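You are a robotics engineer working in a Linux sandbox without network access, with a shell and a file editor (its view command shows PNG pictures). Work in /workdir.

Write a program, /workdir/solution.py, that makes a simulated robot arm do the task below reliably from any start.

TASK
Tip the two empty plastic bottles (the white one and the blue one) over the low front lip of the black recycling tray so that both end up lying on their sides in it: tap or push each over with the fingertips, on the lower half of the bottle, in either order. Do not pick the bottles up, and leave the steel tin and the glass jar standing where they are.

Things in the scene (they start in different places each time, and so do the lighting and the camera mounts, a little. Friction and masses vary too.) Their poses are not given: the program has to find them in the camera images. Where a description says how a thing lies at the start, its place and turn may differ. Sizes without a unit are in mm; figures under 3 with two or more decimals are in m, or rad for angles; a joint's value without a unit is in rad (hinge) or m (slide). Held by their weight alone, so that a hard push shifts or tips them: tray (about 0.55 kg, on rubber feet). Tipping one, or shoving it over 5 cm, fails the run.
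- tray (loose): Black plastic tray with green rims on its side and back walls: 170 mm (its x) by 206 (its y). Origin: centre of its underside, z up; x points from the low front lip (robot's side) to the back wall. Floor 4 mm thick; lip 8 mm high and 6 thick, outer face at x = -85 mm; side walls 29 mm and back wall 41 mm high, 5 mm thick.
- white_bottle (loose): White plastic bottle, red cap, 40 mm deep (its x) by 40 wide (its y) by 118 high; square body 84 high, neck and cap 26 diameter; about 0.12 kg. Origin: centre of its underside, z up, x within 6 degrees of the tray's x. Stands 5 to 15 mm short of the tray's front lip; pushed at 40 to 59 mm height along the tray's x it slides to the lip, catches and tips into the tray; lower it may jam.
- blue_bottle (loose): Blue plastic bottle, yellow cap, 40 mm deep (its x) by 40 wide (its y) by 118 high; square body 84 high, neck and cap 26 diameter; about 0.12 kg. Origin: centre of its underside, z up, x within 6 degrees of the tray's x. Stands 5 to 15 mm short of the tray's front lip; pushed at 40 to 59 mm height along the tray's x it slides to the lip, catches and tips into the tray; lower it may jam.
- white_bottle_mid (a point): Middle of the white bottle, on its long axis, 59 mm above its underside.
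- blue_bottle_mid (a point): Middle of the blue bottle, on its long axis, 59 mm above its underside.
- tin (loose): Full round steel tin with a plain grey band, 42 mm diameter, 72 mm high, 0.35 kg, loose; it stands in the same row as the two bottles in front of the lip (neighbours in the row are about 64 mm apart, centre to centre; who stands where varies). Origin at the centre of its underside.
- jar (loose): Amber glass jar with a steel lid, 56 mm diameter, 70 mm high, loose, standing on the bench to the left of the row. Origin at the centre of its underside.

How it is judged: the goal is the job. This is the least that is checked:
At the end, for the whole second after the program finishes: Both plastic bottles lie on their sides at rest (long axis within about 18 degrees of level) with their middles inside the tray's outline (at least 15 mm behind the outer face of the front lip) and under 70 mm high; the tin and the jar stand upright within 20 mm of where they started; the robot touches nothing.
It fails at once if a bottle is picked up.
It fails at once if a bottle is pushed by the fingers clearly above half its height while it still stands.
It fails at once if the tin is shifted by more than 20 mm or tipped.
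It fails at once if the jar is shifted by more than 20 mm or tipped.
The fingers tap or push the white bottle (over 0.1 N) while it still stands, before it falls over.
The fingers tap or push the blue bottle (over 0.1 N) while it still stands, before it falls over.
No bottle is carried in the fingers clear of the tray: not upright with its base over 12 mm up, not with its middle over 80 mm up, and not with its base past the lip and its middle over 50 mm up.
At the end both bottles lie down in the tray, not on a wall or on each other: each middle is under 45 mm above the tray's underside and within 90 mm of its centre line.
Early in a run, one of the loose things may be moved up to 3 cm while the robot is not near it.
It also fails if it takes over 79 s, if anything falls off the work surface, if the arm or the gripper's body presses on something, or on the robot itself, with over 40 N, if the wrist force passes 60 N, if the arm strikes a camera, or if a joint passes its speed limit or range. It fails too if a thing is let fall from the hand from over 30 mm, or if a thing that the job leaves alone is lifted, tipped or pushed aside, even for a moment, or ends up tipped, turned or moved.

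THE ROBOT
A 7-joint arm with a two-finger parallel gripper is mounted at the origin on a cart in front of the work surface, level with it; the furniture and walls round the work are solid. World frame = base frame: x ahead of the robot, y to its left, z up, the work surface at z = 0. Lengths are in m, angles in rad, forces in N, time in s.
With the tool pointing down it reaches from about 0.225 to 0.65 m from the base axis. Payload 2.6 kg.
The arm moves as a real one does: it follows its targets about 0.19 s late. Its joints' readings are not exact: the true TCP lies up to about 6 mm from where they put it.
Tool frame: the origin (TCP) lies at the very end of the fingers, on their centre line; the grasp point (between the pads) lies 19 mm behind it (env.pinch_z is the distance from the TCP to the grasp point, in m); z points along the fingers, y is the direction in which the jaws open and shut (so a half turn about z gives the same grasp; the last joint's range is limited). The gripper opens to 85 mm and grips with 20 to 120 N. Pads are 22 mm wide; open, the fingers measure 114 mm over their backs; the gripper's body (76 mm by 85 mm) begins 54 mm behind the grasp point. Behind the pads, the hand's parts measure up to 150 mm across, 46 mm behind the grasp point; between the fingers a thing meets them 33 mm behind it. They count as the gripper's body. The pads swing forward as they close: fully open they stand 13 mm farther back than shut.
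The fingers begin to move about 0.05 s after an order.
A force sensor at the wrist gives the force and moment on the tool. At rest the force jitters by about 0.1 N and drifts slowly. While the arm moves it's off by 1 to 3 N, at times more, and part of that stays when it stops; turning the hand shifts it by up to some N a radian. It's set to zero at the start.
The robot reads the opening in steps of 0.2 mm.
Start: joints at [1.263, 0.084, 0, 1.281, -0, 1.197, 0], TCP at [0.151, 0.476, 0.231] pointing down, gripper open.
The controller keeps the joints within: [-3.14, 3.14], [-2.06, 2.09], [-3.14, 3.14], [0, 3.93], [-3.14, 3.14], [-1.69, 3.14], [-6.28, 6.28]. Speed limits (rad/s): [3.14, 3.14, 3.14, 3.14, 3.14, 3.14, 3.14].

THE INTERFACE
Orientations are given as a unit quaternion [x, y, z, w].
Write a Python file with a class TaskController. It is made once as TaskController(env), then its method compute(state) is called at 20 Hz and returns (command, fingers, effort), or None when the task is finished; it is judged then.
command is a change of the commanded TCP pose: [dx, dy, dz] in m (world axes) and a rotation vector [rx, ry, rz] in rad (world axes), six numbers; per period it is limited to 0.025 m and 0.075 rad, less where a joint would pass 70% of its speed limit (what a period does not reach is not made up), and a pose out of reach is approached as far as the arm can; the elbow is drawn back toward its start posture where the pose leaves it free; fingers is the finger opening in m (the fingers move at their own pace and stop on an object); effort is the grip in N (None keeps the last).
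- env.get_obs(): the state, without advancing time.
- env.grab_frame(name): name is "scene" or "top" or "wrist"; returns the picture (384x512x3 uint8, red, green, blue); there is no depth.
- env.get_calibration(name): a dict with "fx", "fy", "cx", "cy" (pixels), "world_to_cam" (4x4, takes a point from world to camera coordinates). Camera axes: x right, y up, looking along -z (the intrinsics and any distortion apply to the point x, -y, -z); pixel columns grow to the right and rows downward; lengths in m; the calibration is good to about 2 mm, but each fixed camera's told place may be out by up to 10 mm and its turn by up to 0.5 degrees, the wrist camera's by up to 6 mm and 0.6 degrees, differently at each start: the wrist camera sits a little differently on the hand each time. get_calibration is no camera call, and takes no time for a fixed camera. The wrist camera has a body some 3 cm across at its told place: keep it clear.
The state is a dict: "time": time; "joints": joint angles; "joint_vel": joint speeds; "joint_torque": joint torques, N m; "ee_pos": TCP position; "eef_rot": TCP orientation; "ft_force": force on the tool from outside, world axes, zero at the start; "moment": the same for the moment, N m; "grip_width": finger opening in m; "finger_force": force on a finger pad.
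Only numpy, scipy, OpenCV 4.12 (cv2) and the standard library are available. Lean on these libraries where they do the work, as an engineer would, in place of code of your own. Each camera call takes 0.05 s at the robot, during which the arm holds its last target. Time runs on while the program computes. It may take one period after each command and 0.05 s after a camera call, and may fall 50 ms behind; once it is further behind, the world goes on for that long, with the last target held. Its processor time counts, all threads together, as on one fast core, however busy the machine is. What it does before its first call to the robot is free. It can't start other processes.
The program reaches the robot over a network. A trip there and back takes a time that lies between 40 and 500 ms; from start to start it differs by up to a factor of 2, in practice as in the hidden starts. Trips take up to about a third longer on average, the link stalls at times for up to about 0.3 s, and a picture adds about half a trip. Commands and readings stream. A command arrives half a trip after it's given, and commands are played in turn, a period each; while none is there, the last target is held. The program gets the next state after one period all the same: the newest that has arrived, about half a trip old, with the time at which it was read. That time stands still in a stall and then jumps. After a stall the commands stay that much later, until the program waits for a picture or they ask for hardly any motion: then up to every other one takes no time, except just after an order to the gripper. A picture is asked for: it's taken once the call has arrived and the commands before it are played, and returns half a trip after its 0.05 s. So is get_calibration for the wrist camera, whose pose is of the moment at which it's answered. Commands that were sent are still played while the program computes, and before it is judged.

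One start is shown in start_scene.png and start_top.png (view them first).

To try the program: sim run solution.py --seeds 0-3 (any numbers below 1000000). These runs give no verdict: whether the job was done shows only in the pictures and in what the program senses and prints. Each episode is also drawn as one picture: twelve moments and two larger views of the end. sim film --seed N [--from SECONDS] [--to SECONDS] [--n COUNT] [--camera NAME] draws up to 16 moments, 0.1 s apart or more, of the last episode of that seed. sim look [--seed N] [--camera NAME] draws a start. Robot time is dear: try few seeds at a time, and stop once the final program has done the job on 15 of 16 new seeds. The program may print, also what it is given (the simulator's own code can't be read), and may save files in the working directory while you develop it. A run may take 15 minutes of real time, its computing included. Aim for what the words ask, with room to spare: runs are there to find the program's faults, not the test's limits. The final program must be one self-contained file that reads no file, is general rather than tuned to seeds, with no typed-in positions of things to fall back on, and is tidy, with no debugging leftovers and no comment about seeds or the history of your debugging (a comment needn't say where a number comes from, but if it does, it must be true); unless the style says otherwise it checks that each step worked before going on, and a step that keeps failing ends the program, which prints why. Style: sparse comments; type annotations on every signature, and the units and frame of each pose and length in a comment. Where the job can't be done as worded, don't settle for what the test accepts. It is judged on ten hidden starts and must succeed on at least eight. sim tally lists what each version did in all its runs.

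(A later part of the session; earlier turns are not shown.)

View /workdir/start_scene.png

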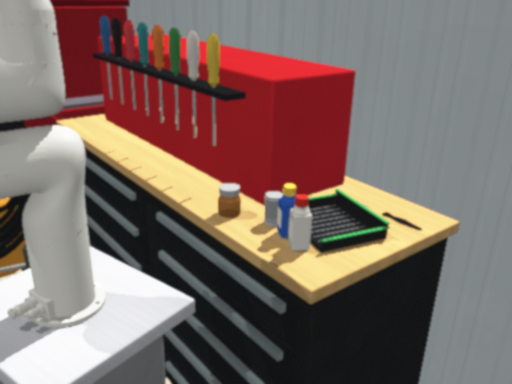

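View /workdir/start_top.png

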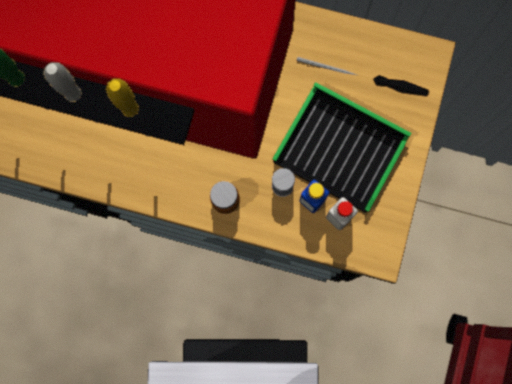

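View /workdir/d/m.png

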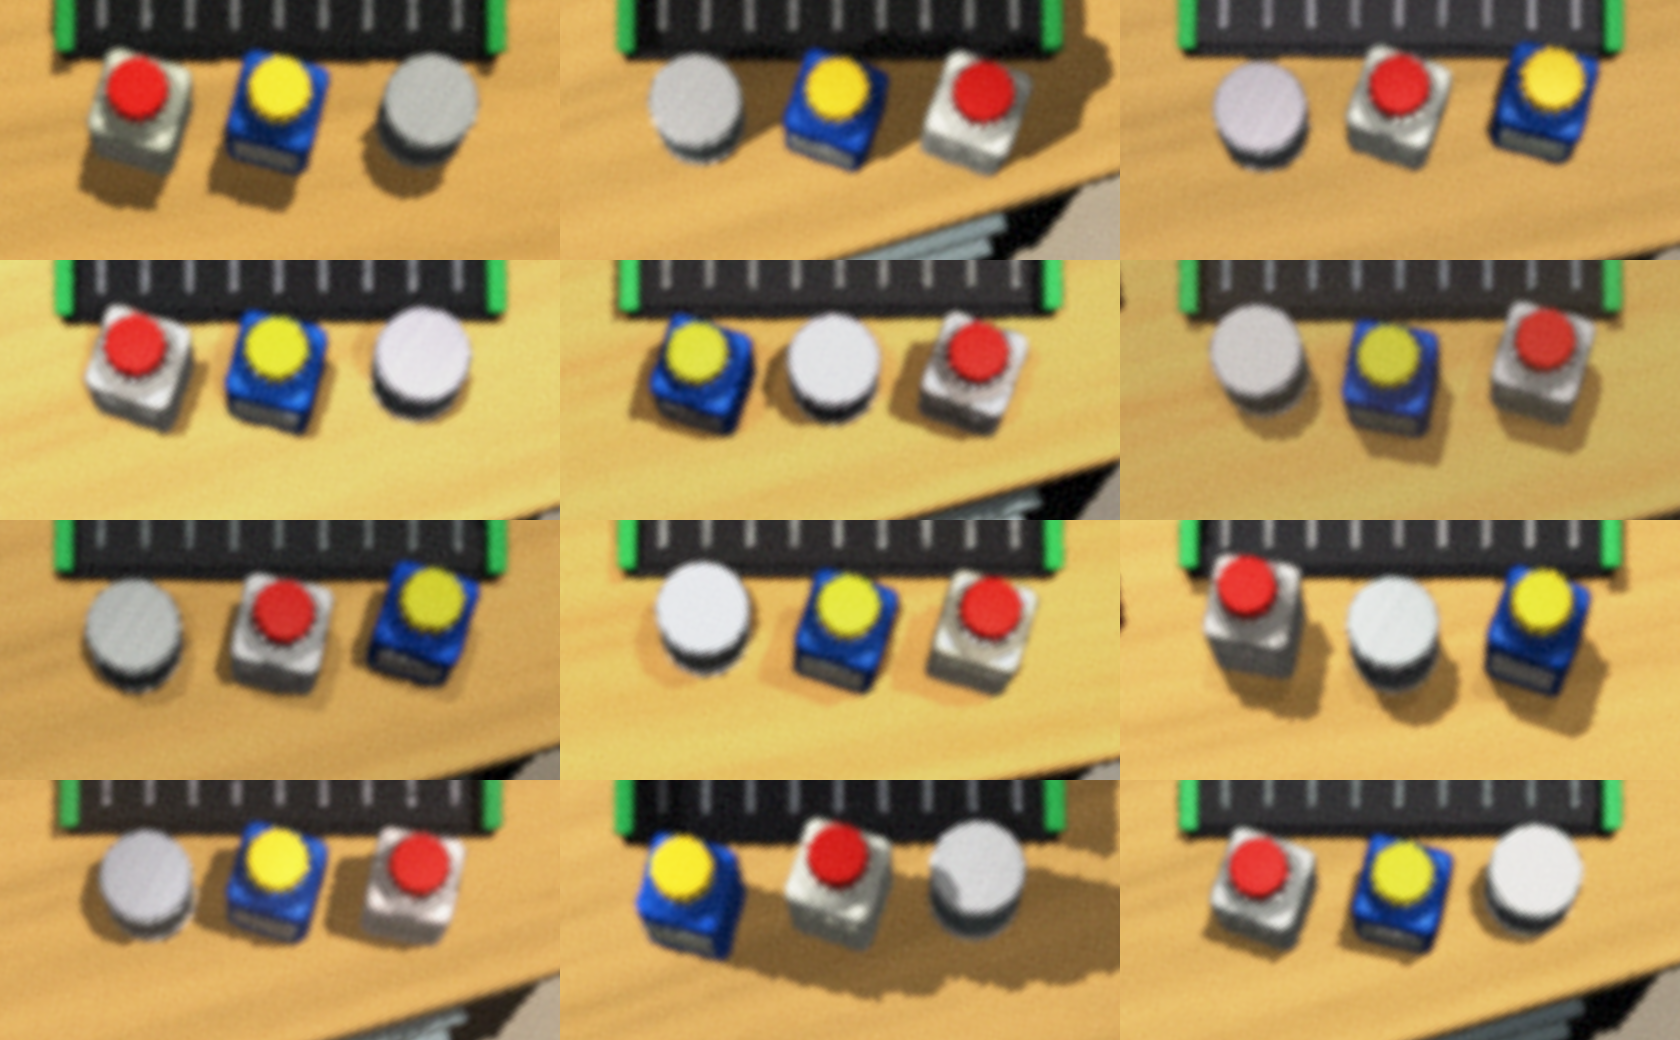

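```bash
cd /workdir; cat > solution.py <<'E'
"""Tip the white and the blue bottle over the front lip of the recycling tray.

Each bottle is measured with the wrist camera, slid square against the lip with a low
push of both fingertips, then tipped with a second push just under half its height.

Lengths are in m, angles in rad, forces in N, times in s. Frames:
  world: the robot's base; z up, the bench at z = 0.
  tray:  centre of the tray's underside; x from the lip to the back wall, z up.
  tool:  the TCP; z along the fingers, y along the jaws' travel, x toward the camera.
"The tip" is the middle of the fingertips' leading edge, which does the pushing.
"""
from collections.abc import Generator, Iterator
from dataclasses import dataclass
from typing import Any

import cv2
import numpy as np
from scipy.optimize import least_squares
from scipy.spatial.transform import Rotation

Command = tuple[np.ndarray, float, float]

# Tray frame, m.
LIP_X = -0.085
LIP_HEIGHT = 0.008
BACK_RIM_X, BACK_RIM_Z = 0.0825, 0.041
SIDE_RIM_Y, SIDE_RIM_Z = 0.1005, 0.029
LANE_Y = 0.068  # a bottle this near the centre line falls well clear of the side walls
ROW_X = LIP_X - 0.030

# Bottle sizes, m; heights are above its underside.
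HALF_WIDTH = 0.020
BODY_HEIGHT = 0.084
CAP_Z = 0.110
CAP_RADIUS = 0.013
CAP_COLOURS = {"white": "red", "blue": "yellow"}

# Hand, m.
TIP_IN_TOOL = np.array([0.011, 0.0, 0.0])
OPENING = 0.010
TIP_WIDTH = OPENING + 0.014
WRIST_IN_TOOL = np.array([-0.076, 0.0, -0.271])  # a point on the axis of joint 6
MIN_WRIST_RADIUS = 0.185  # from the base axis; keeps the wrist off the shoulder
TILTS = np.linspace(0.48, 0.35, 27)  # rad from the vertical, the preferred one first

# Heights of the tip above the bench, and horizontal distances, m.
LOOK_Z = 0.200
SLIDE_Z = 0.028
TIPPING_Z = 0.046
HIGHEST_PUSH_Z = 0.055
STAND_OFF = 0.043  # behind the bottle's axis
TIPPING_ANGLE = 0.75  # rad, well past the bottle's balance point

PERIOD = 0.05
TRAVEL_SPEED, NEAR_SPEED, PUSH_SPEED = 0.20, 0.10, 0.025  # m/s
TURN_SPEED = 0.6  # rad/s
GRIP = 20.0
FORCE_LIMIT = 12.0
ATTEMPTS = 3


class StepFailed(Exception):
    """A step did not work; the message says why."""


@dataclass
class View:
    """A picture and the camera that took it."""

    rgb: np.ndarray
    focal: np.ndarray  # px
    centre: np.ndarray  # px
    world_to_cam: np.ndarray  # 4x4, m

    @property
    def eye(self) -> np.ndarray:
        """The camera's place (world, m)."""
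        return np.linalg.inv(self.world_to_cam)[:3, 3]

    def to_camera(self, points: np.ndarray) -> np.ndarray:
        """World points (m) in camera coordinates (m)."""
        return points @ self.world_to_cam[:3, :3].T + self.world_to_cam[:3, 3]

    def project(self, points: np.ndarray) -> np.ndarray:
        """Pixels (column, row) of world points (m)."""
        local = self.to_camera(points)
        return self.centre + self.focal * local[..., :2] * [1, -1] / -local[..., 2:]

    def on_plane(self, pixels: np.ndarray, height: float) -> np.ndarray:
        """World points (m) at which the pixels' rays reach the given height (m)."""
        slopes = (pixels - self.centre) / self.focal * [1, -1]
        rays = np.insert(slopes, 2, -1.0, axis=-1) @ self.world_to_cam[:3, :3]
        eye = self.eye
        return eye + rays * (height - eye[2]) / rays[..., 2:]

    def mask(self, colour: str) -> np.ndarray:
        """1 where the picture is "green", "red", "yellow" or "wood", else 0."""
        smooth = cv2.GaussianBlur(self.rgb, (3, 3), 0)
        hue, saturation, value = cv2.split(cv2.cvtColor(smooth, cv2.COLOR_RGB2HSV))
        if colour == "green":
            hit = (hue >= 50) & (hue <= 85) & (saturation > 100)
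        elif colour == "red":
            hit = ((hue <= 7) | (hue >= 172)) & (saturation > 150)
        elif colour == "yellow":
            red, green, blue = cv2.split(smooth.astype(np.float32))
            hit = np.minimum(red, green) - blue > 0.55 * value
        else:
            hit = (hue >= 10) & (hue <= 34) & (saturation > 75)
        return (hit & (value > 45)).astype(np.uint8)


@dataclass
class Tray:
    """The tray's pose as one camera sees it; origin[2] absorbs that camera's height error."""

    origin: np.ndarray  # world, m
    yaw: float  # rad about world z

    def to_local(self, points: np.ndarray) -> np.ndarray:
        """World points (m) in the tray frame (m)."""
        return Rotation.from_euler("z", -self.yaw).apply(points - self.origin)

    def to_world(self, points: np.ndarray) -> np.ndarray:
        """Tray-frame points (m) in the world (m)."""
        return Rotation.from_euler("z", self.yaw).apply(points) + self.origin

    def locate(self, view: View, pixels: np.ndarray, height: float) -> np.ndarray:
        """Tray-frame points (m) seen at the pixels, given their tray-frame height (m)."""
        return self.to_local(view.on_plane(pixels, self.origin[2] + height))


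def find_tray(view: View) -> Tray:
    """Fit the tray's three green rims."""
    green = view.mask("green")
    count, labels, stats, _ = cv2.connectedComponentsWithStats(cv2.dilate(green, np.ones((9, 9))))
    if count < 2:
        raise StepFailed("no green rim in view")
    widest = 1 + np.argmax(stats[1:, cv2.CC_STAT_WIDTH] * stats[1:, cv2.CC_STAT_HEIGHT])
    pixels = np.argwhere((labels == widest) & (green > 0))[:, ::-1].astype(float)
    pixels = np.random.default_rng(0).permutation(pixels)[:1200]

    # The rims form a U, whose centroid lies toward the back wall.
    flat = view.on_plane(pixels, SIDE_RIM_Z)[:, :2]
    middle, size, degrees = cv2.minAreaRect(flat.astype(np.float32))
    if not 0.15 < min(size) <= max(size) < 0.25:
        raise StepFailed("the green shape in view is not the whole tray")
    yaws = np.radians(degrees) + np.arange(4) * np.pi / 2
    yaw = yaws[np.argmax(np.c_[np.cos(yaws), np.sin(yaws)] @ (flat.mean(axis=0) - middle))]

    def misfit(pose: np.ndarray) -> np.ndarray:
        tray = Tray(pose[:3], pose[3])
        side = np.abs(tray.locate(view, pixels, SIDE_RIM_Z)[:, 1]) - SIDE_RIM_Y
        back = tray.locate(view, pixels, BACK_RIM_Z)[:, 0] - BACK_RIM_X
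        return np.where(np.abs(side) < np.abs(back), side, back)

    fit = least_squares(misfit, [*middle, 0.0, yaw], loss="soft_l1", f_scale=0.005, max_nfev=15)
    if np.median(np.abs(fit.fun)) > 0.005 or abs(fit.x[2]) > 0.04:
        raise StepFailed("the green rims do not fit the tray's shape")
    return Tray(fit.x[:3], fit.x[3])


def find_cap(view: View, tray: Tray, name: str) -> np.ndarray:
    """The pixel at the middle of the bottle's cap, in or before the tray."""
    _, _, stats, centroids = cv2.connectedComponentsWithStats(view.mask(CAP_COLOURS[name]))
    found = []
    for area, pixel in zip(stats[1:, cv2.CC_STAT_AREA], centroids[1:]):
        place = tray.locate(view, pixel, CAP_Z)
        depth = -view.to_camera(tray.to_world(place))[2]
        share = area / (np.pi * (CAP_RADIUS * view.focal[0] / depth) ** 2)
        if 0.15 < share < 2.5 and -0.18 < place[0] < BACK_RIM_X and abs(place[1]) < 0.115:
            found.append((area, pixel))
    if not found:
        raise StepFailed(f"the {name} bottle's cap is not in view")
    return max(found, key=lambda blob: blob[0])[1]


def find_turn(view: View, tray: Tray, axis: np.ndarray) -> float:
    """Turn (rad, tray frame) of the bottle standing at axis (tray, m).

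    It is the turn at which the outline of the square body covers the least bench.
    """
    wood = view.mask("wood")
    corners = np.array([[x, y, z] for x in (-HALF_WIDTH, HALF_WIDTH)
                        for y in (-HALF_WIDTH, HALF_WIDTH) for z in (0.0, BODY_HEIGHT)])

    def bench_covered(turn: float) -> int:
        body = Rotation.from_euler("z", turn).apply(corners) + [axis[0], axis[1], 0.0]
        outline = cv2.convexHull(np.round(view.project(tray.to_world(body)) * 16).astype(np.int32))
        return cv2.countNonZero(cv2.fillConvexPoly(np.zeros_like(wood), outline, 1, shift=4) & wood)

    return min(np.radians(np.arange(-44, 45, 2)), key=bench_covered)


def find_mount_error(view: View, tip: np.ndarray) -> np.ndarray | None:
    """The shift (camera axes, m) that makes the tip (world, m) project where it is seen.

    None unless the fingertips stand out clearly against the bench.
    """
    expected = view.project(tip)
    pixel_size = -view.to_camera(tip)[2] / view.focal[0]
    left, top = np.round(expected).astype(int) - [50, 28]
    window = 1 - view.mask("wood")[top:top + 56, left:left + 100]
    _, labels = cv2.connectedComponents(window)
    rows, columns = np.nonzero(np.isin(labels, labels[-1]) & (window > 0))
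    if rows.size == 0 or rows.min() == 0:
        return None
    edge = columns[rows <= rows.min() + 3]
    if abs((np.ptp(edge) + 1) * pixel_size - TIP_WIDTH) > 0.003:
        return None
    seen = np.array([left + (edge.min() + edge.max()) / 2, top + rows.min() - 0.5])
    return np.append((seen - expected) * [1, -1] * pixel_size, 0.0)


def cap_in_tray(sightings: list[tuple[View, Tray]], name: str) -> np.ndarray:
    """The cap's place (tray, m), where the lines of sight of two cameras come closest."""
    pixels = [find_cap(view, tray, name) for view, tray in sightings]

    def places(height: float) -> np.ndarray:
        return np.array([tray.locate(view, pixel, height)
                         for (view, tray), pixel in zip(sightings, pixels)])

    height = least_squares(lambda z: np.subtract(*places(z[0])), [HALF_WIDTH]).x[0]
    return places(height).mean(axis=0)


def hand_pose(tip: np.ndarray, heading: float) -> tuple[np.ndarray, Rotation]:
    """TCP position (m) and orientation for a tip (m) that faces heading (rad); all world.

    The fingers lean outward so that only their tips reach a bottle. They lean in the
    arm's own plane, since the folded arm is close to a singularity across it.
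    """
    radius = np.hypot(tip[0], tip[1])
    offset = WRIST_IN_TOOL - TIP_IN_TOOL
    roomy = radius + offset[0] * np.cos(TILTS) + offset[2] * np.sin(TILTS) >= MIN_WRIST_RADIUS
    tilt = TILTS[np.argmax(roomy)] if roomy.any() else TILTS[-1]
    fingers = np.append(tip[:2] / radius * np.sin(tilt), -np.cos(tilt))
    jaws = np.cross(fingers, [np.cos(heading), np.sin(heading), 0.0])
    jaws /= np.linalg.norm(jaws)
    rotation = Rotation.from_matrix(np.column_stack([np.cross(jaws, fingers), jaws, fingers]))
    return tip - rotation.apply(TIP_IN_TOOL), rotation


def tipping_path(lane: float) -> np.ndarray:
    """Tip positions (tray, m) that tip a bottle standing against the lip at y = lane (m).

    The tip rises with the spot it touches, so that its friction cannot jam the bottle,
    but stays below half the bottle's standing height.
    """
    angle = np.linspace(0.0, TIPPING_ANGLE, 16)
    depth = 2 * HALF_WIDTH
    above_lip = np.minimum(depth * np.sin(angle) + (TIPPING_Z - LIP_HEIGHT) * np.cos(angle),
                           HIGHEST_PUSH_Z - LIP_HEIGHT)
    x = LIP_X - depth / np.cos(angle) + above_lip * np.tan(angle)
    return np.column_stack([x, np.full_like(x, lane), LIP_HEIGHT + above_lip])


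class TaskController:
    def __init__(self, env: Any) -> None:
        self.env = env
        self.state = env.get_obs()
        self.position = np.array(self.state["ee_pos"])  # commanded TCP: world, m
        self.rotation = Rotation.from_quat(self.state["eef_rot"])
        self.mount_error = np.zeros(3)  # of the wrist camera: camera axes, m
        self.tray: Tray | None = None
        self.bottles: dict[str, np.ndarray] = {}  # where each stood when last seen: tray, m
        self.steps = self.run()

    def compute(self, state: dict[str, Any]) -> Command | None:
        self.state = state
        return next(self.steps, None)

    def run(self) -> Iterator[Command]:
        try:
            self.find_row()
            yield from self.swing_to_row()
            yield from self.calibrate_wrist_camera()
            # The hand leans toward the robot's base, so the outermost bottle goes first.
            names = sorted(self.bottles, key=lambda name: self.bottles[name][1])
            for name in names:
                yield from self.tip_bottle(name)
            self.check_lying(names)
            print("Both bottles lie in the tray.")
        except StepFailed as error:
            print(f"Stopped: {error}.")

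    # Seeing

    def take_view(self, camera: str) -> View:
        rgb = self.env.grab_frame(camera)
        told = self.env.get_calibration(camera)
        world_to_cam = np.array(told["world_to_cam"], dtype=float)
        if camera == "wrist":
            world_to_cam[:3, 3] += self.mount_error
        return View(rgb, np.array([told["fx"], told["fy"]]), np.array([told["cx"], told["cy"]]),
                    world_to_cam)

    def find_row(self) -> None:
        """Place the tray and the bottles roughly, from the top camera."""
        for attempt in range(1, ATTEMPTS + 1):
            try:
                view = self.take_view("top")
                self.tray = find_tray(view)
                for name in CAP_COLOURS:
                    self.bottles[name] = self.tray.locate(view, find_cap(view, self.tray, name), CAP_Z)
                return
            except StepFailed:
                if attempt == ATTEMPTS:
                    raise

    def calibrate_wrist_camera(self) -> Iterator[Command]:
        """Hold the fingertips over bare bench and see where they appear."""
        for behind_row, y in ((0.065, 0.06), (0.045, 0.11), (0.085, 0.06), (0.065, 0.0), (0.02, 0.14)):
            yield from self.move([[ROW_X - behind_row, y, LOOK_Z]], TRAVEL_SPEED)
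            tip = self.position + self.rotation.apply(TIP_IN_TOOL)
            error = find_mount_error(self.take_view("wrist"), tip)
            if error is not None:
                self.mount_error = error
                return
        raise StepFailed("the wrist camera cannot make out the fingertips")

    def look_at(self, name: str) -> Generator[Command, None, View]:
        """Measure the tray and the bottle from straight above where its push begins."""
        for attempt in range(1, ATTEMPTS + 1):
            x, y, _ = self.bottles[name]
            x = max(x, ROW_X) - STAND_OFF + 0.015 * (attempt - 1)
            yield from self.move([[x, y, LOOK_Z + 0.015 * (attempt - 1)]], TRAVEL_SPEED)
            view = self.take_view("wrist")
            try:
                self.tray = find_tray(view)
                find_cap(view, self.tray, name)
                return view
            except StepFailed:
                if attempt == ATTEMPTS:
                    raise

    def check_lying(self, names: list[str]) -> None:
        """A bottle lies in the tray if its cap is low and a bottle's length past the lip."""
        views = [self.take_view(camera) for camera in ("wrist", "top")]
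        sightings = [(view, find_tray(view)) for view in views]
        for name in names:
            cap = cap_in_tray(sightings, name)
            if cap[0] < LIP_X + 0.075 or abs(cap[1]) > SIDE_RIM_Y - 0.008 or cap[2] > 0.050:
                raise StepFailed(f"the {name} bottle fell but does not lie flat in the tray "
                                 f"(cap at {np.round(cap, 3)} m in the tray's frame)")

    # Pushing

    def tip_bottle(self, name: str) -> Iterator[Command]:
        for pushes in range(ATTEMPTS + 1):
            view = yield from self.look_at(name)
            axis = self.tray.locate(view, find_cap(view, self.tray, name), CAP_Z)
            if axis[0] > LIP_X:
                self.check_lying([name])
                return
            if pushes < ATTEMPTS:
                self.bottles[name] = axis
                yield from self.push_over(axis, find_turn(view, self.tray, axis))
        raise StepFailed(f"the {name} bottle still stands after {ATTEMPTS} pushes")

    def push_over(self, axis: np.ndarray, turn: float) -> Iterator[Command]:
        """Square up and tip the bottle standing at axis (tray, m), turned by turn (rad)."""
        start_x = axis[0] - STAND_OFF
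        face_y = axis[1] - HALF_WIDTH * np.sin(turn)
        at_lip_x = LIP_X - 2 * HALF_WIDTH
        steer = 0.3 * max(at_lip_x - (axis[0] - HALF_WIDTH), 0.0)
        lane = np.clip(np.clip(face_y, -LANE_Y, LANE_Y), face_y - steer, face_y + steer)
        touch_x = min(axis[0] - HALF_WIDTH - 0.006, at_lip_x - 0.006)
        above = [start_x, face_y, LOOK_Z]

        yield from self.move([above], TRAVEL_SPEED)
        try:
            yield from self.move([[start_x, face_y, SLIDE_Z]], NEAR_SPEED)
            yield from self.move([[touch_x, face_y, SLIDE_Z], [at_lip_x - 0.001, lane, SLIDE_Z]], PUSH_SPEED)
            clear_x = at_lip_x - 0.007
            yield from self.move([[clear_x, lane, SLIDE_Z], [clear_x, lane, TIPPING_Z]], PUSH_SPEED)
            yield from self.move(tipping_path(lane), PUSH_SPEED)
        except StepFailed:
            here = self.tray.to_local(self.position + self.rotation.apply(TIP_IN_TOOL))
            yield from self.move([[start_x, here[1], here[2] + 0.02], above], NEAR_SPEED, guarded=False)
            raise
        yield from self.move([[at_lip_x - 0.015, lane, HIGHEST_PUSH_Z + 0.015],
                              [at_lip_x - 0.015, lane, LOOK_Z]], NEAR_SPEED)

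    # Moving

    def swing_to_row(self) -> Iterator[Command]:
        """Swing round the base to above the row, short of the furniture on the bench."""
        goal = self.tray.to_world(np.array([ROW_X - STAND_OFF, 0.0, LOOK_Z]))
        bearing = (np.arctan2(goal[1], goal[0]) + np.arctan2(self.position[1], self.position[0])) / 2
        radius = np.hypot(goal[0], goal[1])
        via = np.array([radius * np.cos(bearing), radius * np.sin(bearing), self.position[2]])
        yield from self.stream([hand_pose(via, bearing)], TRAVEL_SPEED, guarded=False)

    def move(self, tips: list[list[float]] | np.ndarray, speed: float,
             guarded: bool = True) -> Iterator[Command]:
        """Take the tip through points (tray x and y, height above the bench; m) and arrive."""
        tips = np.array(tips)
        world = np.column_stack([self.tray.to_world(tips)[:, :2], tips[:, 2]])
        poses = [hand_pose(tip, self.tray.yaw) for tip in world]
        for _ in range(ATTEMPTS):
            yield from self.stream(poses, speed, guarded)
            for _ in range(round(2.0 / PERIOD)):
                rotation = Rotation.from_quat(self.state["eef_rot"])
                if (np.linalg.norm(self.state["ee_pos"] - self.position) < 0.0005
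                        and (rotation * self.rotation.inv()).magnitude() < 0.003):
                    return
                yield np.zeros(6), OPENING, GRIP
            # Part of the motion was dropped: go on from where the hand came to rest.
            self.position, self.rotation = np.array(self.state["ee_pos"]), rotation
            poses = poses[-1:]
        raise StepFailed(f"the hand cannot reach {np.round(world[-1], 3)} m")

    def stream(self, poses: list[tuple[np.ndarray, Rotation]], speed: float,
               guarded: bool) -> Iterator[Command]:
        """Command a smooth run through TCP poses (world, m) at a mean speed (m/s)."""
        positions = np.array([self.position] + [position for position, _ in poses])
        start, rest_force = self.rotation, np.array(self.state["ft_force"])
        turns = np.array([np.zeros(3)] + [(rotation * start.inv()).as_rotvec() for _, rotation in poses])
        legs = np.maximum(np.linalg.norm(np.diff(positions, axis=0), axis=1) / speed,
                          np.linalg.norm(np.diff(turns, axis=0), axis=1) / TURN_SPEED)
        times = np.append(0.0, np.cumsum(legs))
        count = max(int(np.ceil(times[-1] / PERIOD)), 6)
        for phase in np.linspace(0.0, np.pi, count + 1)[1:]:
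            if guarded and np.linalg.norm(self.state["ft_force"] - rest_force) > FORCE_LIMIT:
                raise StepFailed("the hand ran into something")
            now = times[-1] * (1 - np.cos(phase)) / 2
            position = np.array([np.interp(now, times, values) for values in positions.T])
            rotation = Rotation.from_rotvec([np.interp(now, times, values) for values in turns.T]) * start
            change = np.append(position - self.position, (rotation * self.rotation.inv()).as_rotvec())
            self.position, self.rotation = position, rotation
            yield change, OPENING, GRIP
E
cat > dbg.py <<'E'

import pickle, time as _t, os
_Base=TaskController
class TaskController(_Base):
    def __init__(s,env):
        s.log=[];s.tr=[];s.fn=f'd/run_{_t.time():.2f}.pkl';super().__init__(env)
    def save(s): pickle.dump((s.log,s.tr),open(s.fn,'wb'))
    def compute(s,st):
        s.tr.append(np.r_[st['time'],st['ee_pos'],st['ft_force'],st['joints']])
        r=super().compute(st)
        if r is None:
            s.save();q=np.array(s.tr)[:,7:];print(s.fn,'j4min %.2f j3 %.2f j5 %.2f'%(q[:,3].min(),abs(q[:,2]).max(),abs(q[:,4]).max()))
        return r
    def take_view(s,c):
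        v=super().take_view(c);s.log.append((c,s.state['time'],v.rgb,v.focal,v.centre,v.world_to_cam,s.position+s.rotation.apply(TIP_IN_TOOL)));return v
    def find_row(s):
        super().find_row();print('top',(s.tray.origin*1e3).round(),round(np.degrees(s.tray.yaw),1),{k:(v[:2]*1e3).round().tolist() for k,v in s.bottles.items()})
    def calibrate_wrist_camera(s):
        yield from super().calibrate_wrist_camera();print('mount',(s.mount_error*1e3).round(1),'views',len(s.log)-1,'t',s.state['time']);s.save()
    def push_over(s,a,t):
        print('push t=%.1f'%s.state['time'],(s.tray.origin*1e3).round(1),round(np.degrees(s.tray.yaw),1),'axis',(a[:2]*1e3).round(1),'turn',round(np.degrees(t)),'r %.3f'%np.hypot(*s.tray.to_world(a)[:2]))
        yield from super().push_over(a,t)
_c=cap_in_tray
def cap_in_tray(a,n):
    r=_c(a,n);print('  cap',n,(r*1e3).round());return r
E
cat > off.py <<'E'
from solution import *
import pickle,time
L=pickle.load(open('d/p1.pkl','rb'))
np.set_printoptions(precision=4,suppress=True)
def V(im,c): return View(im,np.array([c['fx'],c['fy']]),np.array([c['cx'],c['cy']]),c['world_to_cam'])
vs=[V(cv2.imread(f'd/top_{s}.png')[...,::-1].copy(),L[0][3]) for s in range(1,13)]+[V(l[2],l[3]) for l in L if l[1]!='scene' and l[0] in('survey','stand')]
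for v in vs:
    try:
        t0=time.time();t=find_tray(v);print(t,round(time.time()-t0,3),end=' ')
        for n in CAP_COLOURS:
            a=t.locate(v,find_cap(v,t,n),CAP_Z);print(a[:2],round(np.degrees(find_turn(v,t,a))),end=' ')
        print()
    except StepFailed as e: print(e)
for l in L:
    if l[1]=='wrist': print(l[0],find_mount_error(V(l[2],l[3]),l[4]['ee_pos']+Rotation.from_quat(l[4]['eef_rot']).apply(TIP_IN_TOOL)))
print(tipping_path(0)); print(hand_pose(np.array([.4,-.1,.05]),-.4)[1].as_matrix())
E
python3 off.py
```

```text
Tray(origin=array([ 0.5424, -0.1938, -0.0274]), yaw=np.float64(5.845147818459535)) 0.038 [-0.1176  0.0641] 2 [-0.1167  0.0011] -12 
the green rims do not fit the tray's shape
the green rims do not fit the tray's shape
Tray(origin=array([ 0.4914, -0.2164, -0.034 ]), yaw=np.float64(5.725310272638719)) 0.016 [-0.112   0.0656] -10 [-0.1135  0.003 ] -6 
the green rims do not fit the tray's shape
the green rims do not fit the tray's shape
Tray(origin=array([ 0.5152, -0.1928, -0.0251]), yaw=np.float64(5.7342120909833545)) 0.018 [-0.1165 -0.0024] -6 [-0.111  -0.0674] -20 
the green rims do not fit the tray's shape
the green rims do not fit the tray's shape
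the green rims do not fit the tray's shape
Tray(origin=array([ 0.5163, -0.2288, -0.0312]), yaw=np.float64(5.684157593674948)) 0.017 [-0.1087  0.0009] -8 [-0.1137  0.07  ] 4 
the green rims do not fit the tray's shape
Tray(origin=array([ 0.5435, -0.2011, -0.0018]), yaw=np.float64(5.858137332180961)) 0.015 [-0.1149  0.0652] -24 [-0.1147  0.0028] -16 
Tray(origin=array([ 0.5423, -0.1938, -0.0268]), yaw=np.float64(5.845227440665999)) 0.017 [-0.1174  0.0641] 2 [-0.1167  0.0011] -12 
the green shape in view is not the whole tray
Tray(origin=array([ 0.5426, -0.1939, -0.028 ]), yaw=np.float64(5.845167327425649)) 0.018 [-0.1175  0.0641] -4 [-0.1168  0.0011] -12 
survey None
above None
stand None
open [-0.004  -0.0042  0.    ]
stand2 None
[[-0.125   0.      0.046 ]
 [-0.1231  0.      0.048 ]
 [-0.121   0.      0.0498]
 [-0.1189  0.      0.0516]
 [-0.1167  0.      0.0532]
 [-0.1144  0.      0.0547]
 [-0.1123  0.      0.055 ]
 [-0.1104  0.      0.055 ]
 [-0.1086  0.      0.055 ]
 [-0.1067  0.      0.055 ]
 [-0.1049  0.      0.055 ]
 [-0.1031  0.      0.055 ]
 [-0.1013  0.      0.055 ]
 [-0.0995  0.      0.055 ]
 [-0.0977  0.      0.055 ]
 [-0.0959  0.      0.055 ]]
[[ 0.8054 -0.3882  0.448 ]
 [-0.3802 -0.9181 -0.112 ]
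 [ 0.4548 -0.0801 -0.887 ]]
```

```bash
cd /workdir; sed -i 's/SIDE_RIM_Y, SIDE_RIM_Z = 0.1005/SIDE_RIM_Y, SIDE_RIM_Z = 0.099/; s/abs(fit.x\[2\]) > 0.04/abs(fit.x[2]) > 0.08/' solution.py; python3 off.py | head -16; cat solution.py dbg.py > dev.py; sim run dev.py --seeds 1-2
```

```text
Tray(origin=array([ 0.537 , -0.1909, -0.0071]), yaw=np.float64(5.8451463964616845)) 0.036 [-0.1147  0.0631] -4 [-0.1138  0.0011] -12 
Tray(origin=array([ 0.4884, -0.219 , -0.0296]), yaw=np.float64(5.727470453983719)) 0.016 [-0.1123 -0.0624] -24 [-0.1112  0.0021] -14 
Tray(origin=array([ 0.5148, -0.2131, -0.0225]), yaw=np.float64(5.786298589780868)) 0.025 [-0.1127  0.0019] -16 [-0.1093 -0.065 ] -20 
Tray(origin=array([ 0.4868, -0.213 , -0.0137]), yaw=np.float64(5.725311867895887)) 0.015 [-0.1092  0.0646] -14 [-0.1107  0.003 ] -12 
Tray(origin=array([ 0.4899, -0.2033, -0.0394]), yaw=np.float64(5.74437792503875)) 0.023 [-0.1135 -0.0595] -20 [-0.1143  0.0653] -16 
Tray(origin=array([ 0.524 , -0.1904, -0.0272]), yaw=np.float64(5.722356391947402)) 0.018 [-0.1094 -0.0645] -8 [-0.1162  0.0043] -14 
Tray(origin=array([ 0.5103, -0.1898, -0.0049]), yaw=np.float64(5.734212077634335)) 0.019 [-0.1137 -0.0023] -6 [-0.1083 -0.0663] -20 
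Tray(origin=array([ 0.4978, -0.2033, -0.0336]), yaw=np.float64(5.832956173963519)) 0.016 [-0.1123 -0.0635] -20 [-0.1116 -0.0011] -20 
Tray(origin=array([ 0.5538, -0.2257, -0.0337]), yaw=np.float64(5.791467468306579)) 0.022 [-0.1076  0.0695] -2 [-0.1138 -0.0618] -18 
Tray(origin=array([ 0.4968, -0.1901, -0.0388]), yaw=np.float64(5.733353526542678)) 0.02 [-0.1104 -0.0617] -14 [-0.1088  0.0012] -12 
Tray(origin=array([ 0.5114, -0.2252, -0.0109]), yaw=np.float64(5.684155370998004)) 0.019 [-0.106   0.0009] -12 [-0.1109  0.0689] -4 
Tray(origin=array([ 0.4785, -0.2059, -0.041 ]), yaw=np.float64(5.682298619659643)) 0.025 [-0.1122  0.0632] -18 [-0.1144 -0.0007] -14 
Tray(origin=array([ 0.5403, -0.1999,  0.0033]), yaw=np.float64(5.8581330367586615)) 0.02 [-0.1119  0.0639] -24 [-0.1118  0.0027] -18 
Tray(origin=array([ 0.5368, -0.1909, -0.0066]), yaw=np.float64(5.845226012540822)) 0.02 [-0.1146  0.0631] -4 [-0.1139  0.0011] -12 
the green shape in view is not the whole tray
Tray(origin=array([ 0.5371, -0.191 , -0.0078]), yaw=np.float64(5.845166162767699)) 0.018 [-0.1147  0.0631] 0 [-0.114   0.0011] -12 
seed 1: ran (23.72 s)
  peaks (forces smoothed over 0.04 s; joint_speed as a share of its limit): {'wrist_N': 18.09, 'joint_speed': 0.45}
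  printed:
    top [ 537. -191.   -7.] 334.9 {'white': [-115.0, 63.0], 'blue': [-114.0, 1.0]}
    mount [-4.  -4.2  0. ] views 1 t 4.35
    push t=6.3 [ 545.7 -205.7    4.1] 335.7 axis [-114.6    2.6] turn -8 r 0.469
    Stopped: the hand ran into something.
    d/run_1799223220.81.pkl j4min 0.29 j3 0.26 j5 0.26
seed 2: ran (20.19 s)
  peaks (forces smoothed over 0.04 s; joint_speed as a share of its limit): {'wrist_N': 18.79, 'joint_speed': 0.31}
  printed:
    top [ 506. -219.    7.] 327.4 {'white': [-114.0, -64.0], 'blue': [-113.0, 0.0]}
    mount [ 1.3 -5.6  0. ] views 1 t 4.6
    push t=6.8 [ 500.9 -225.9    1.1] 327.8 axis [-115.2  -61.9] turn -18 r 0.429
    Stopped: the hand ran into something.
    d/run_1799223221.35.pkl j4min 0.16 j3 0.26 j5 0.30
seed 1 drawn, picture: /workdir/pics/film_5_1.png
seed 2 drawn, picture: /workdir/pics/film_5_2.png
2 run
```

View /workdir/pics/film_5_1.png

```bash
cd /workdir; cat > tr.py <<'E'
import pickle,sys,numpy as np
np.set_printoptions(precision=1,suppress=True,linewidth=200)
L,tr=pickle.load(open(sys.argv[1],'rb'))
for r in tr[::int(sys.argv[4])]:
    if float(sys.argv[2])<r[0]<float(sys.argv[3]): print('%.2f'%r[0],r[1:4]*1e3,r[4:7])
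E
python3 tr.py d/run_1799223220.81.pkl 8 22 4;  sim film --seed 1 --from 10 --to 19 --n 12 --camera wrist
```

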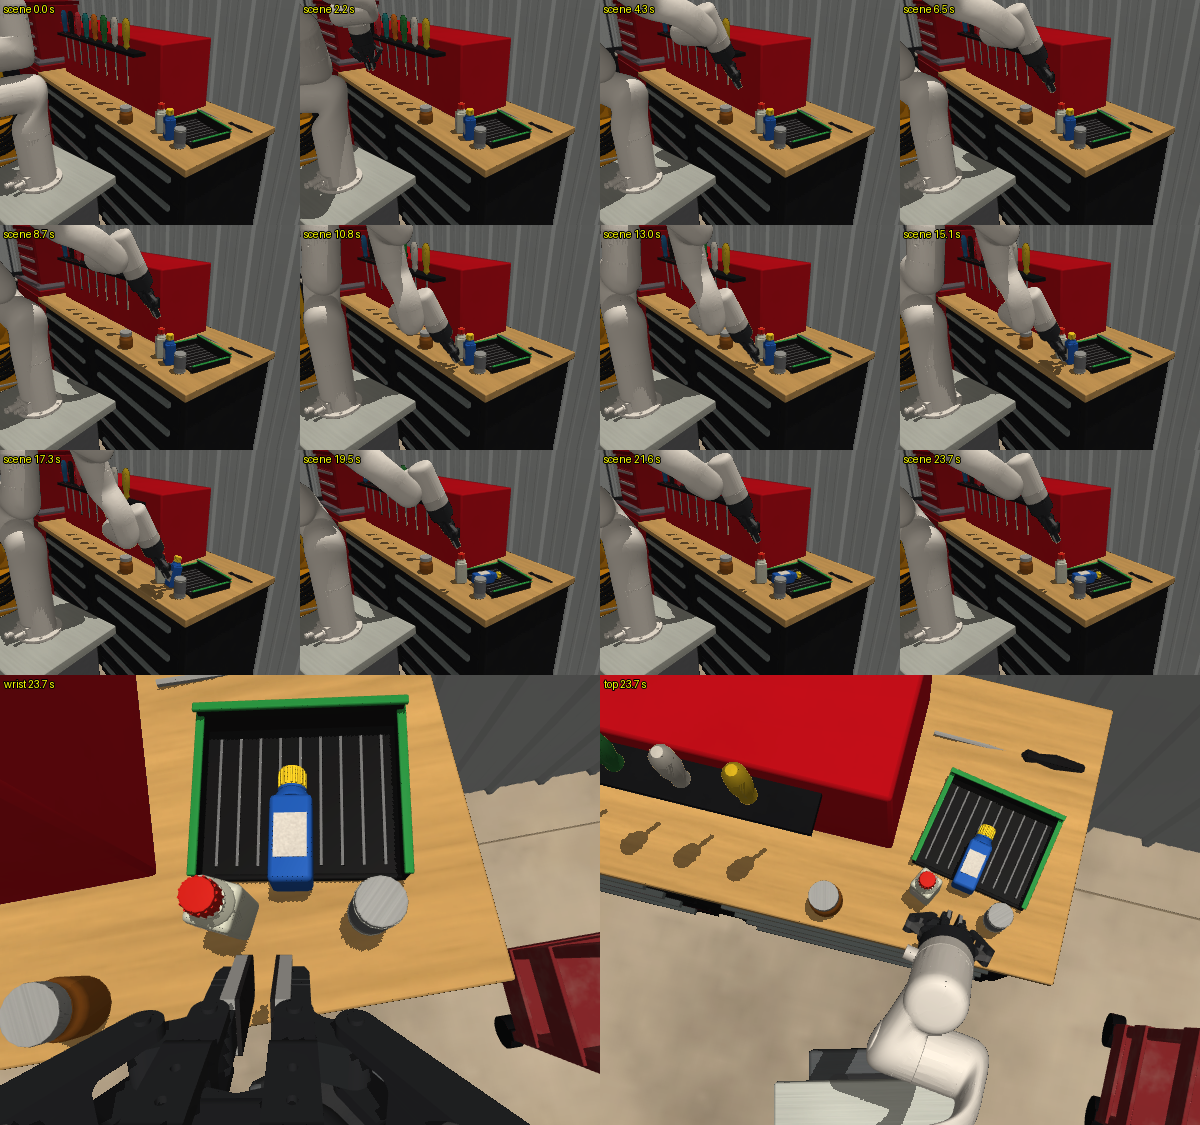

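```text
8.04 [ 395.  -131.   194.9] [-1.9  0.4 -0.4]
8.25 [ 395.4 -131.5  194.9] [-1.9  0.6 -0.4]
8.45 [ 395.5 -131.6  194.9] [-1.8  0.6 -0.4]
8.66 [ 395.6 -131.6  194.2] [-2.1  0.6 -0.3]
8.87 [ 395.8 -131.7  186.6] [-2.1  0.2 -0.1]
9.06 [ 396.  -131.7  170.5] [-1.2  0.2 -0.5]
9.26 [ 396.1 -131.8  146.1] [-1.6  0.8 -0. ]
9.47 [ 396.1 -131.9  115.6] [-2.2  1.  -0.6]
9.67 [ 395.9 -132.5   85.6] [-1.5  0.3 -0.5]
9.85 [ 395.9 -132.1   61. ] [-1.8  0.3 -0.1]
10.07 [ 396.  -131.3   38.8] [-1.4  0.6 -0.6]
10.24 [ 395.5 -131.5   28.1] [-1.8  0.5 -0.2]
10.43 [ 395.4 -131.5   24.4] [-1.8  0.5 -0.1]
10.67 [ 395.5 -131.6   24. ] [-1.8  0.7 -0.2]
10.86 [ 395.5 -131.6   24. ] [-1.7  0.6 -0.3]
11.07 [ 395.5 -131.7   24. ] [-1.7  0.6 -0.3]
11.27 [ 395.5 -131.7   24. ] [-1.7  0.6 -0.4]
11.47 [ 395.5 -131.6   24. ] [-1.6  0.6 -0.4]
11.66 [ 395.5 -131.7   24. ] [-1.6  0.5 -0.3]
11.85 [ 395.5 -131.6   24. ] [-1.6  0.5 -0.3]
12.07 [ 395.5 -131.6   24. ] [-1.7  0.4 -0.3]
12.26 [ 395.5 -131.6   24. ] [-1.7  0.6 -0.3]
12.46 [ 395.5 -131.6   23.7] [-1.8  0.5 -0.2]
12.66 [ 395.5 -131.6   23.1] [-1.9  0.6 -0.1]
12.87 [ 395.5 -131.6   23. ] [-1.9  0.6 -0.2]
13.07 [ 395.6 -131.7   22.9] [-1.9  0.6 -0.1]
13.27 [ 397.2 -132.4   22.9] [-1.6  1.  -0.3]
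13.47 [ 401.4 -134.3   22.9] [-2.   0.3 -0.2]
13.65 [ 407.  -136.8   22.9] [-1.6  0.6 -0.6]
13.87 [ 414.2 -140.1   22.9] [-2.   0.7 -0.6]
14.06 [ 419.6 -142.6   22.9] [-2.3  0.5 -0.1]
14.27 [ 423.2 -144.2   22.9] [-3.1  0.4  0.4]
14.46 [ 423.9 -144.7   22.9] [-3.3  0.6  0.2]
14.65 [ 424.1 -144.8   22.9] [-3.3  0.4  0.5]
14.86 [ 424.  -144.8   22.9] [-3.2  0.5  0.4]
15.07 [ 422.9 -144.1   23. ] [-1.8  0.5 -0.3]
15.26 [ 419.7 -142.6   24. ] [-1.9  0.8 -0.9]
15.45 [ 418.9 -142.2   29.6] [-2.   0.4 -0.4]
15.65 [ 418.9 -142.2   36.1] [-2.1  0.5 -0.6]
15.86 [ 418.9 -142.2   40.1] [-2.1  0.6 -0.5]
16.04 [ 418.8 -142.2   40.9] [-2.1  0.5 -0.6]
16.27 [ 418.8 -142.2   40.9] [-2.1  0.5 -0.4]
16.45 [ 418.9 -142.2   40.9] [-2.   0.5 -0.5]
16.67 [ 420.8 -143.1   40.9] [-2.   0.4 -0.4]
16.86 [ 424.3 -144.7   41.3] [-2.5  0.5 -1. ]
17.06 [ 428.6 -147.    44.7] [-4.   0.1  0.4]
17.26 [ 434.5 -149.6   48.7] [-4.  -0.4  1. ]
17.46 [ 442.1 -153.4   51.6] [-8.4  0.5 12.8]
17.66 [ 449.2 -156.7   53.9] [-8.3 -0.1 15.8]
17.87 [ 453.7 -158.7   54.9] [-6.5 -0.2 16.6]
18.07 [ 451.3 -157.5   54.7] [-3.5 -0.3  8.8]
18.25 [ 440.4 -152.    53.6] [-1.3  0.5 -0.1]
18.47 [ 422.3 -143.9   58.4] [-1.6  0.5 -0. ]
18.67 [ 403.1 -134.4   66.7] [-2.2  0.4 -1.1]
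18.84 [ 398.  -131.5   87.6] [-2.1  1.1 -0.4]
19.07 [ 397.2 -131.9  121. ] [-2.3  0.1 -0.8]
19.24 [ 397.1 -132.1  145.7] [-1.1  0.5 -0.3]
19.47 [ 396.9 -132.1  171.9] [-2.1  0.3 -0.3]
19.66 [ 396.8 -132.1  186.9] [-2.5  0.4 -0. ]
19.87 [ 396.6 -132.1  193.8] [-1.7  0.4 -0.5]
20.06 [ 396.5 -132.   194.7] [-2.   0.6 -0.4]
20.27 [ 396.4 -132.   194.7] [-1.8  0.6 -0.6]
20.47 [ 396.4 -132.   194.8] [-1.9  0.4 -0.6]
20.64 [ 396.4 -132.   194.7] [-1.8  0.5 -0.6]
20.86 [ 396.4 -132.   194.8] [-1.8  0.3 -0.7]
21.05 [ 396.4 -132.   194.7] [-1.8  0.4 -0.5]
21.27 [ 396.4 -132.   194.7] [-1.7  0.3 -0.6]
21.47 [ 396.4 -132.   194.7] [-1.8  0.4 -0.6]
21.66 [ 396.4 -132.   194.8] [-1.8  0.5 -0.6]
21.87 [ 396.3 -132.   194.7] [-1.9  0.2 -0.4]
picture: /workdir/pics/part_0_1.png
```

View /workdir/pics/part_0_1.png

```bash
cd /workdir; python3 tr.py d/run_1799223221.35.pkl 9.5 16 3; for s in 1 2 3 4 5 6 7 8 9 10 11 12; do sim look --seed $s --camera wrist >/dev/null;  cp pics/$(ls -t pics | head -1) d/wr_$s.png; done; python3 -c "
import cv2,numpy as np
im=[cv2.imread(f'd/wr_{s}.png') for s in range(1,13)]
cv2.imwrite('d/m.png',np.vstack([np.hstack(im[i:i+4]) for i in (0,4,8)]))"
```

View /workdir/d/m.png

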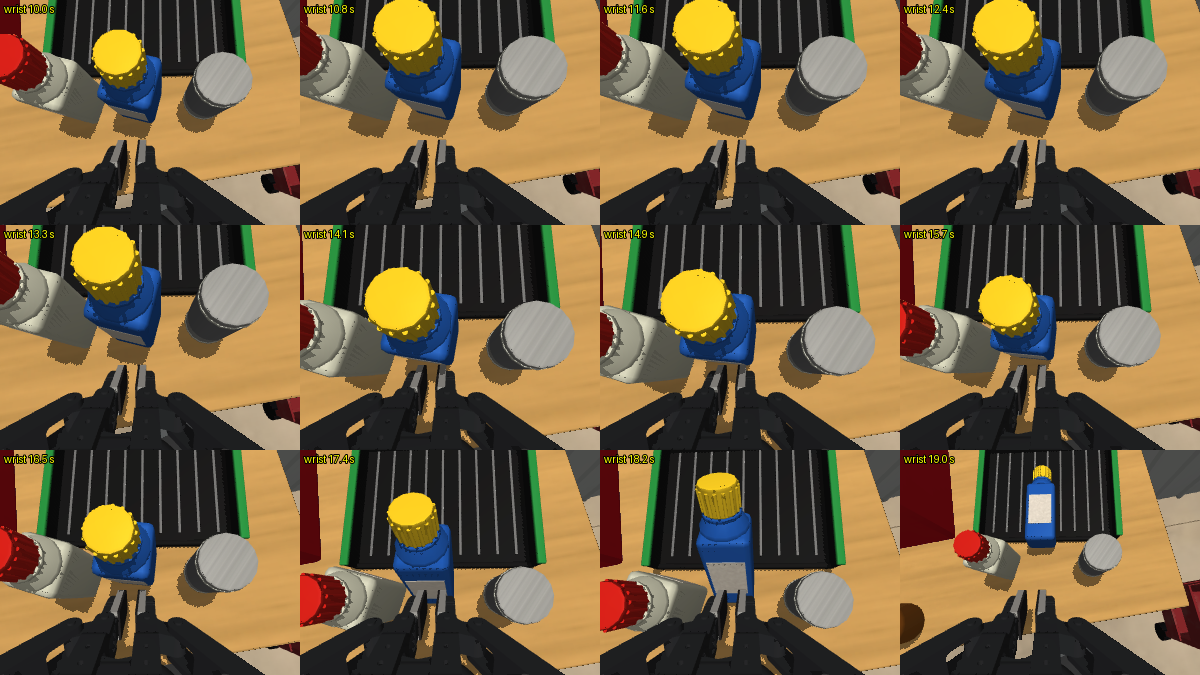

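```text
9.59 [ 329.7 -183.8  150.6] [-0.6 -0.8 -0.2]
9.73 [ 329.7 -183.9  130.6] [-0.3 -0.9 -0.3]
9.88 [ 329.6 -184.1  108.1] [-0.6 -0.2 -0.8]
10.02 [ 329.2 -183.9   92.4] [-1.1  0.3  0.9]
10.18 [ 329.3 -184.7   72.1] [-1.1 -0.8 -0.2]
10.34 [ 329.1 -184.2   52.5] [-0.6 -0.2 -0. ]
10.49 [ 329.2 -183.5   37.7] [-0.9 -0.2 -0.3]
10.61 [ 329.1 -183.3   29.8] [-0.5 -0.4 -0.6]
10.79 [ 328.9 -183.2   24. ] [-0.7 -0.3 -0.2]
10.93 [ 329.  -183.3   23.2] [-0.6 -0.4  0.1]
11.08 [ 329.  -183.4   23. ] [-0.6 -0.4 -0. ]
11.23 [ 329.1 -183.4   23. ] [-0.7 -0.2 -0.1]
11.39 [ 329.1 -183.4   23. ] [-0.8 -0.4 -0. ]
11.53 [ 329.5 -183.7   22.9] [-0.6 -0.3 -0.2]
11.68 [ 331.2 -184.8   22.9] [-1.  -0.3 -0.2]
11.84 [ 334.7 -187.    22.9] [-0.6 -0.3 -0. ]
11.97 [ 338.5 -189.4   22.9] [-0.5  0.1  0.2]
12.13 [ 343.5 -192.5   22.9] [-0.5  0.  -0.6]
12.28 [ 348.  -195.4   22.9] [-1.  -0.3  0.3]
12.43 [ 351.7 -197.8   22.9] [-2.6  0.4  0.7]
12.59 [ 354.5 -199.8   22.8] [-1.9 -0.5  0.2]
12.72 [ 355.7 -200.4   22.8] [-1.5 -0.3  0.5]
12.89 [ 356.1 -200.6   22.8] [-1.7  0.   0.5]
13.04 [ 356.2 -200.6   22.8] [-1.6 -0.2  0.4]
13.18 [ 356.2 -200.7   22.9] [-1.7 -0.2  0.4]
13.32 [ 356.1 -200.6   22.9] [-1.2 -0.2  0.2]
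13.49 [ 355.  -199.8   22.9] [-0.6 -0.2 -0.1]
13.64 [ 352.6 -198.2   23.3] [-0.4 -0.2 -0.2]
13.79 [ 351.5 -197.5   26.8] [-0.6 -0.5 -0.2]
13.93 [ 351.4 -197.5   31.6] [-0.4 -0.1 -0.2]
14.08 [ 351.4 -197.4   36.4] [-0.4 -0.2 -0.1]
14.24 [ 351.4 -197.5   39.6] [-0.7 -0.1 -0.1]
14.36 [ 351.4 -197.5   40.6] [-0.6 -0.2 -0. ]
14.53 [ 351.3 -197.4   40.9] [-0.7 -0.  -0.2]
14.69 [ 351.3 -197.4   40.9] [-0.5 -0.  -0.1]
14.83 [ 351.3 -197.4   40.9] [-0.6 -0.1 -0.1]
14.99 [ 351.5 -197.6   40.9] [-0.8 -0.1 -0.1]
15.13 [ 352.5 -198.2   40.9] [-0.9 -0.   0.1]
15.29 [ 354.9 -199.7   40.9] [-0.9 -0.1  0. ]
15.43 [ 357.5 -201.4   42. ] [-2.  -0.2  0.6]
15.58 [ 360.7 -203.5   44.9] [-1.6 -0.1  0. ]
15.73 [ 364.6 -206.    48. ] [-1.5 -0.1  0.9]
15.89 [ 370.  -209.6   50.6] [-6.3  1.6 11.4]
```

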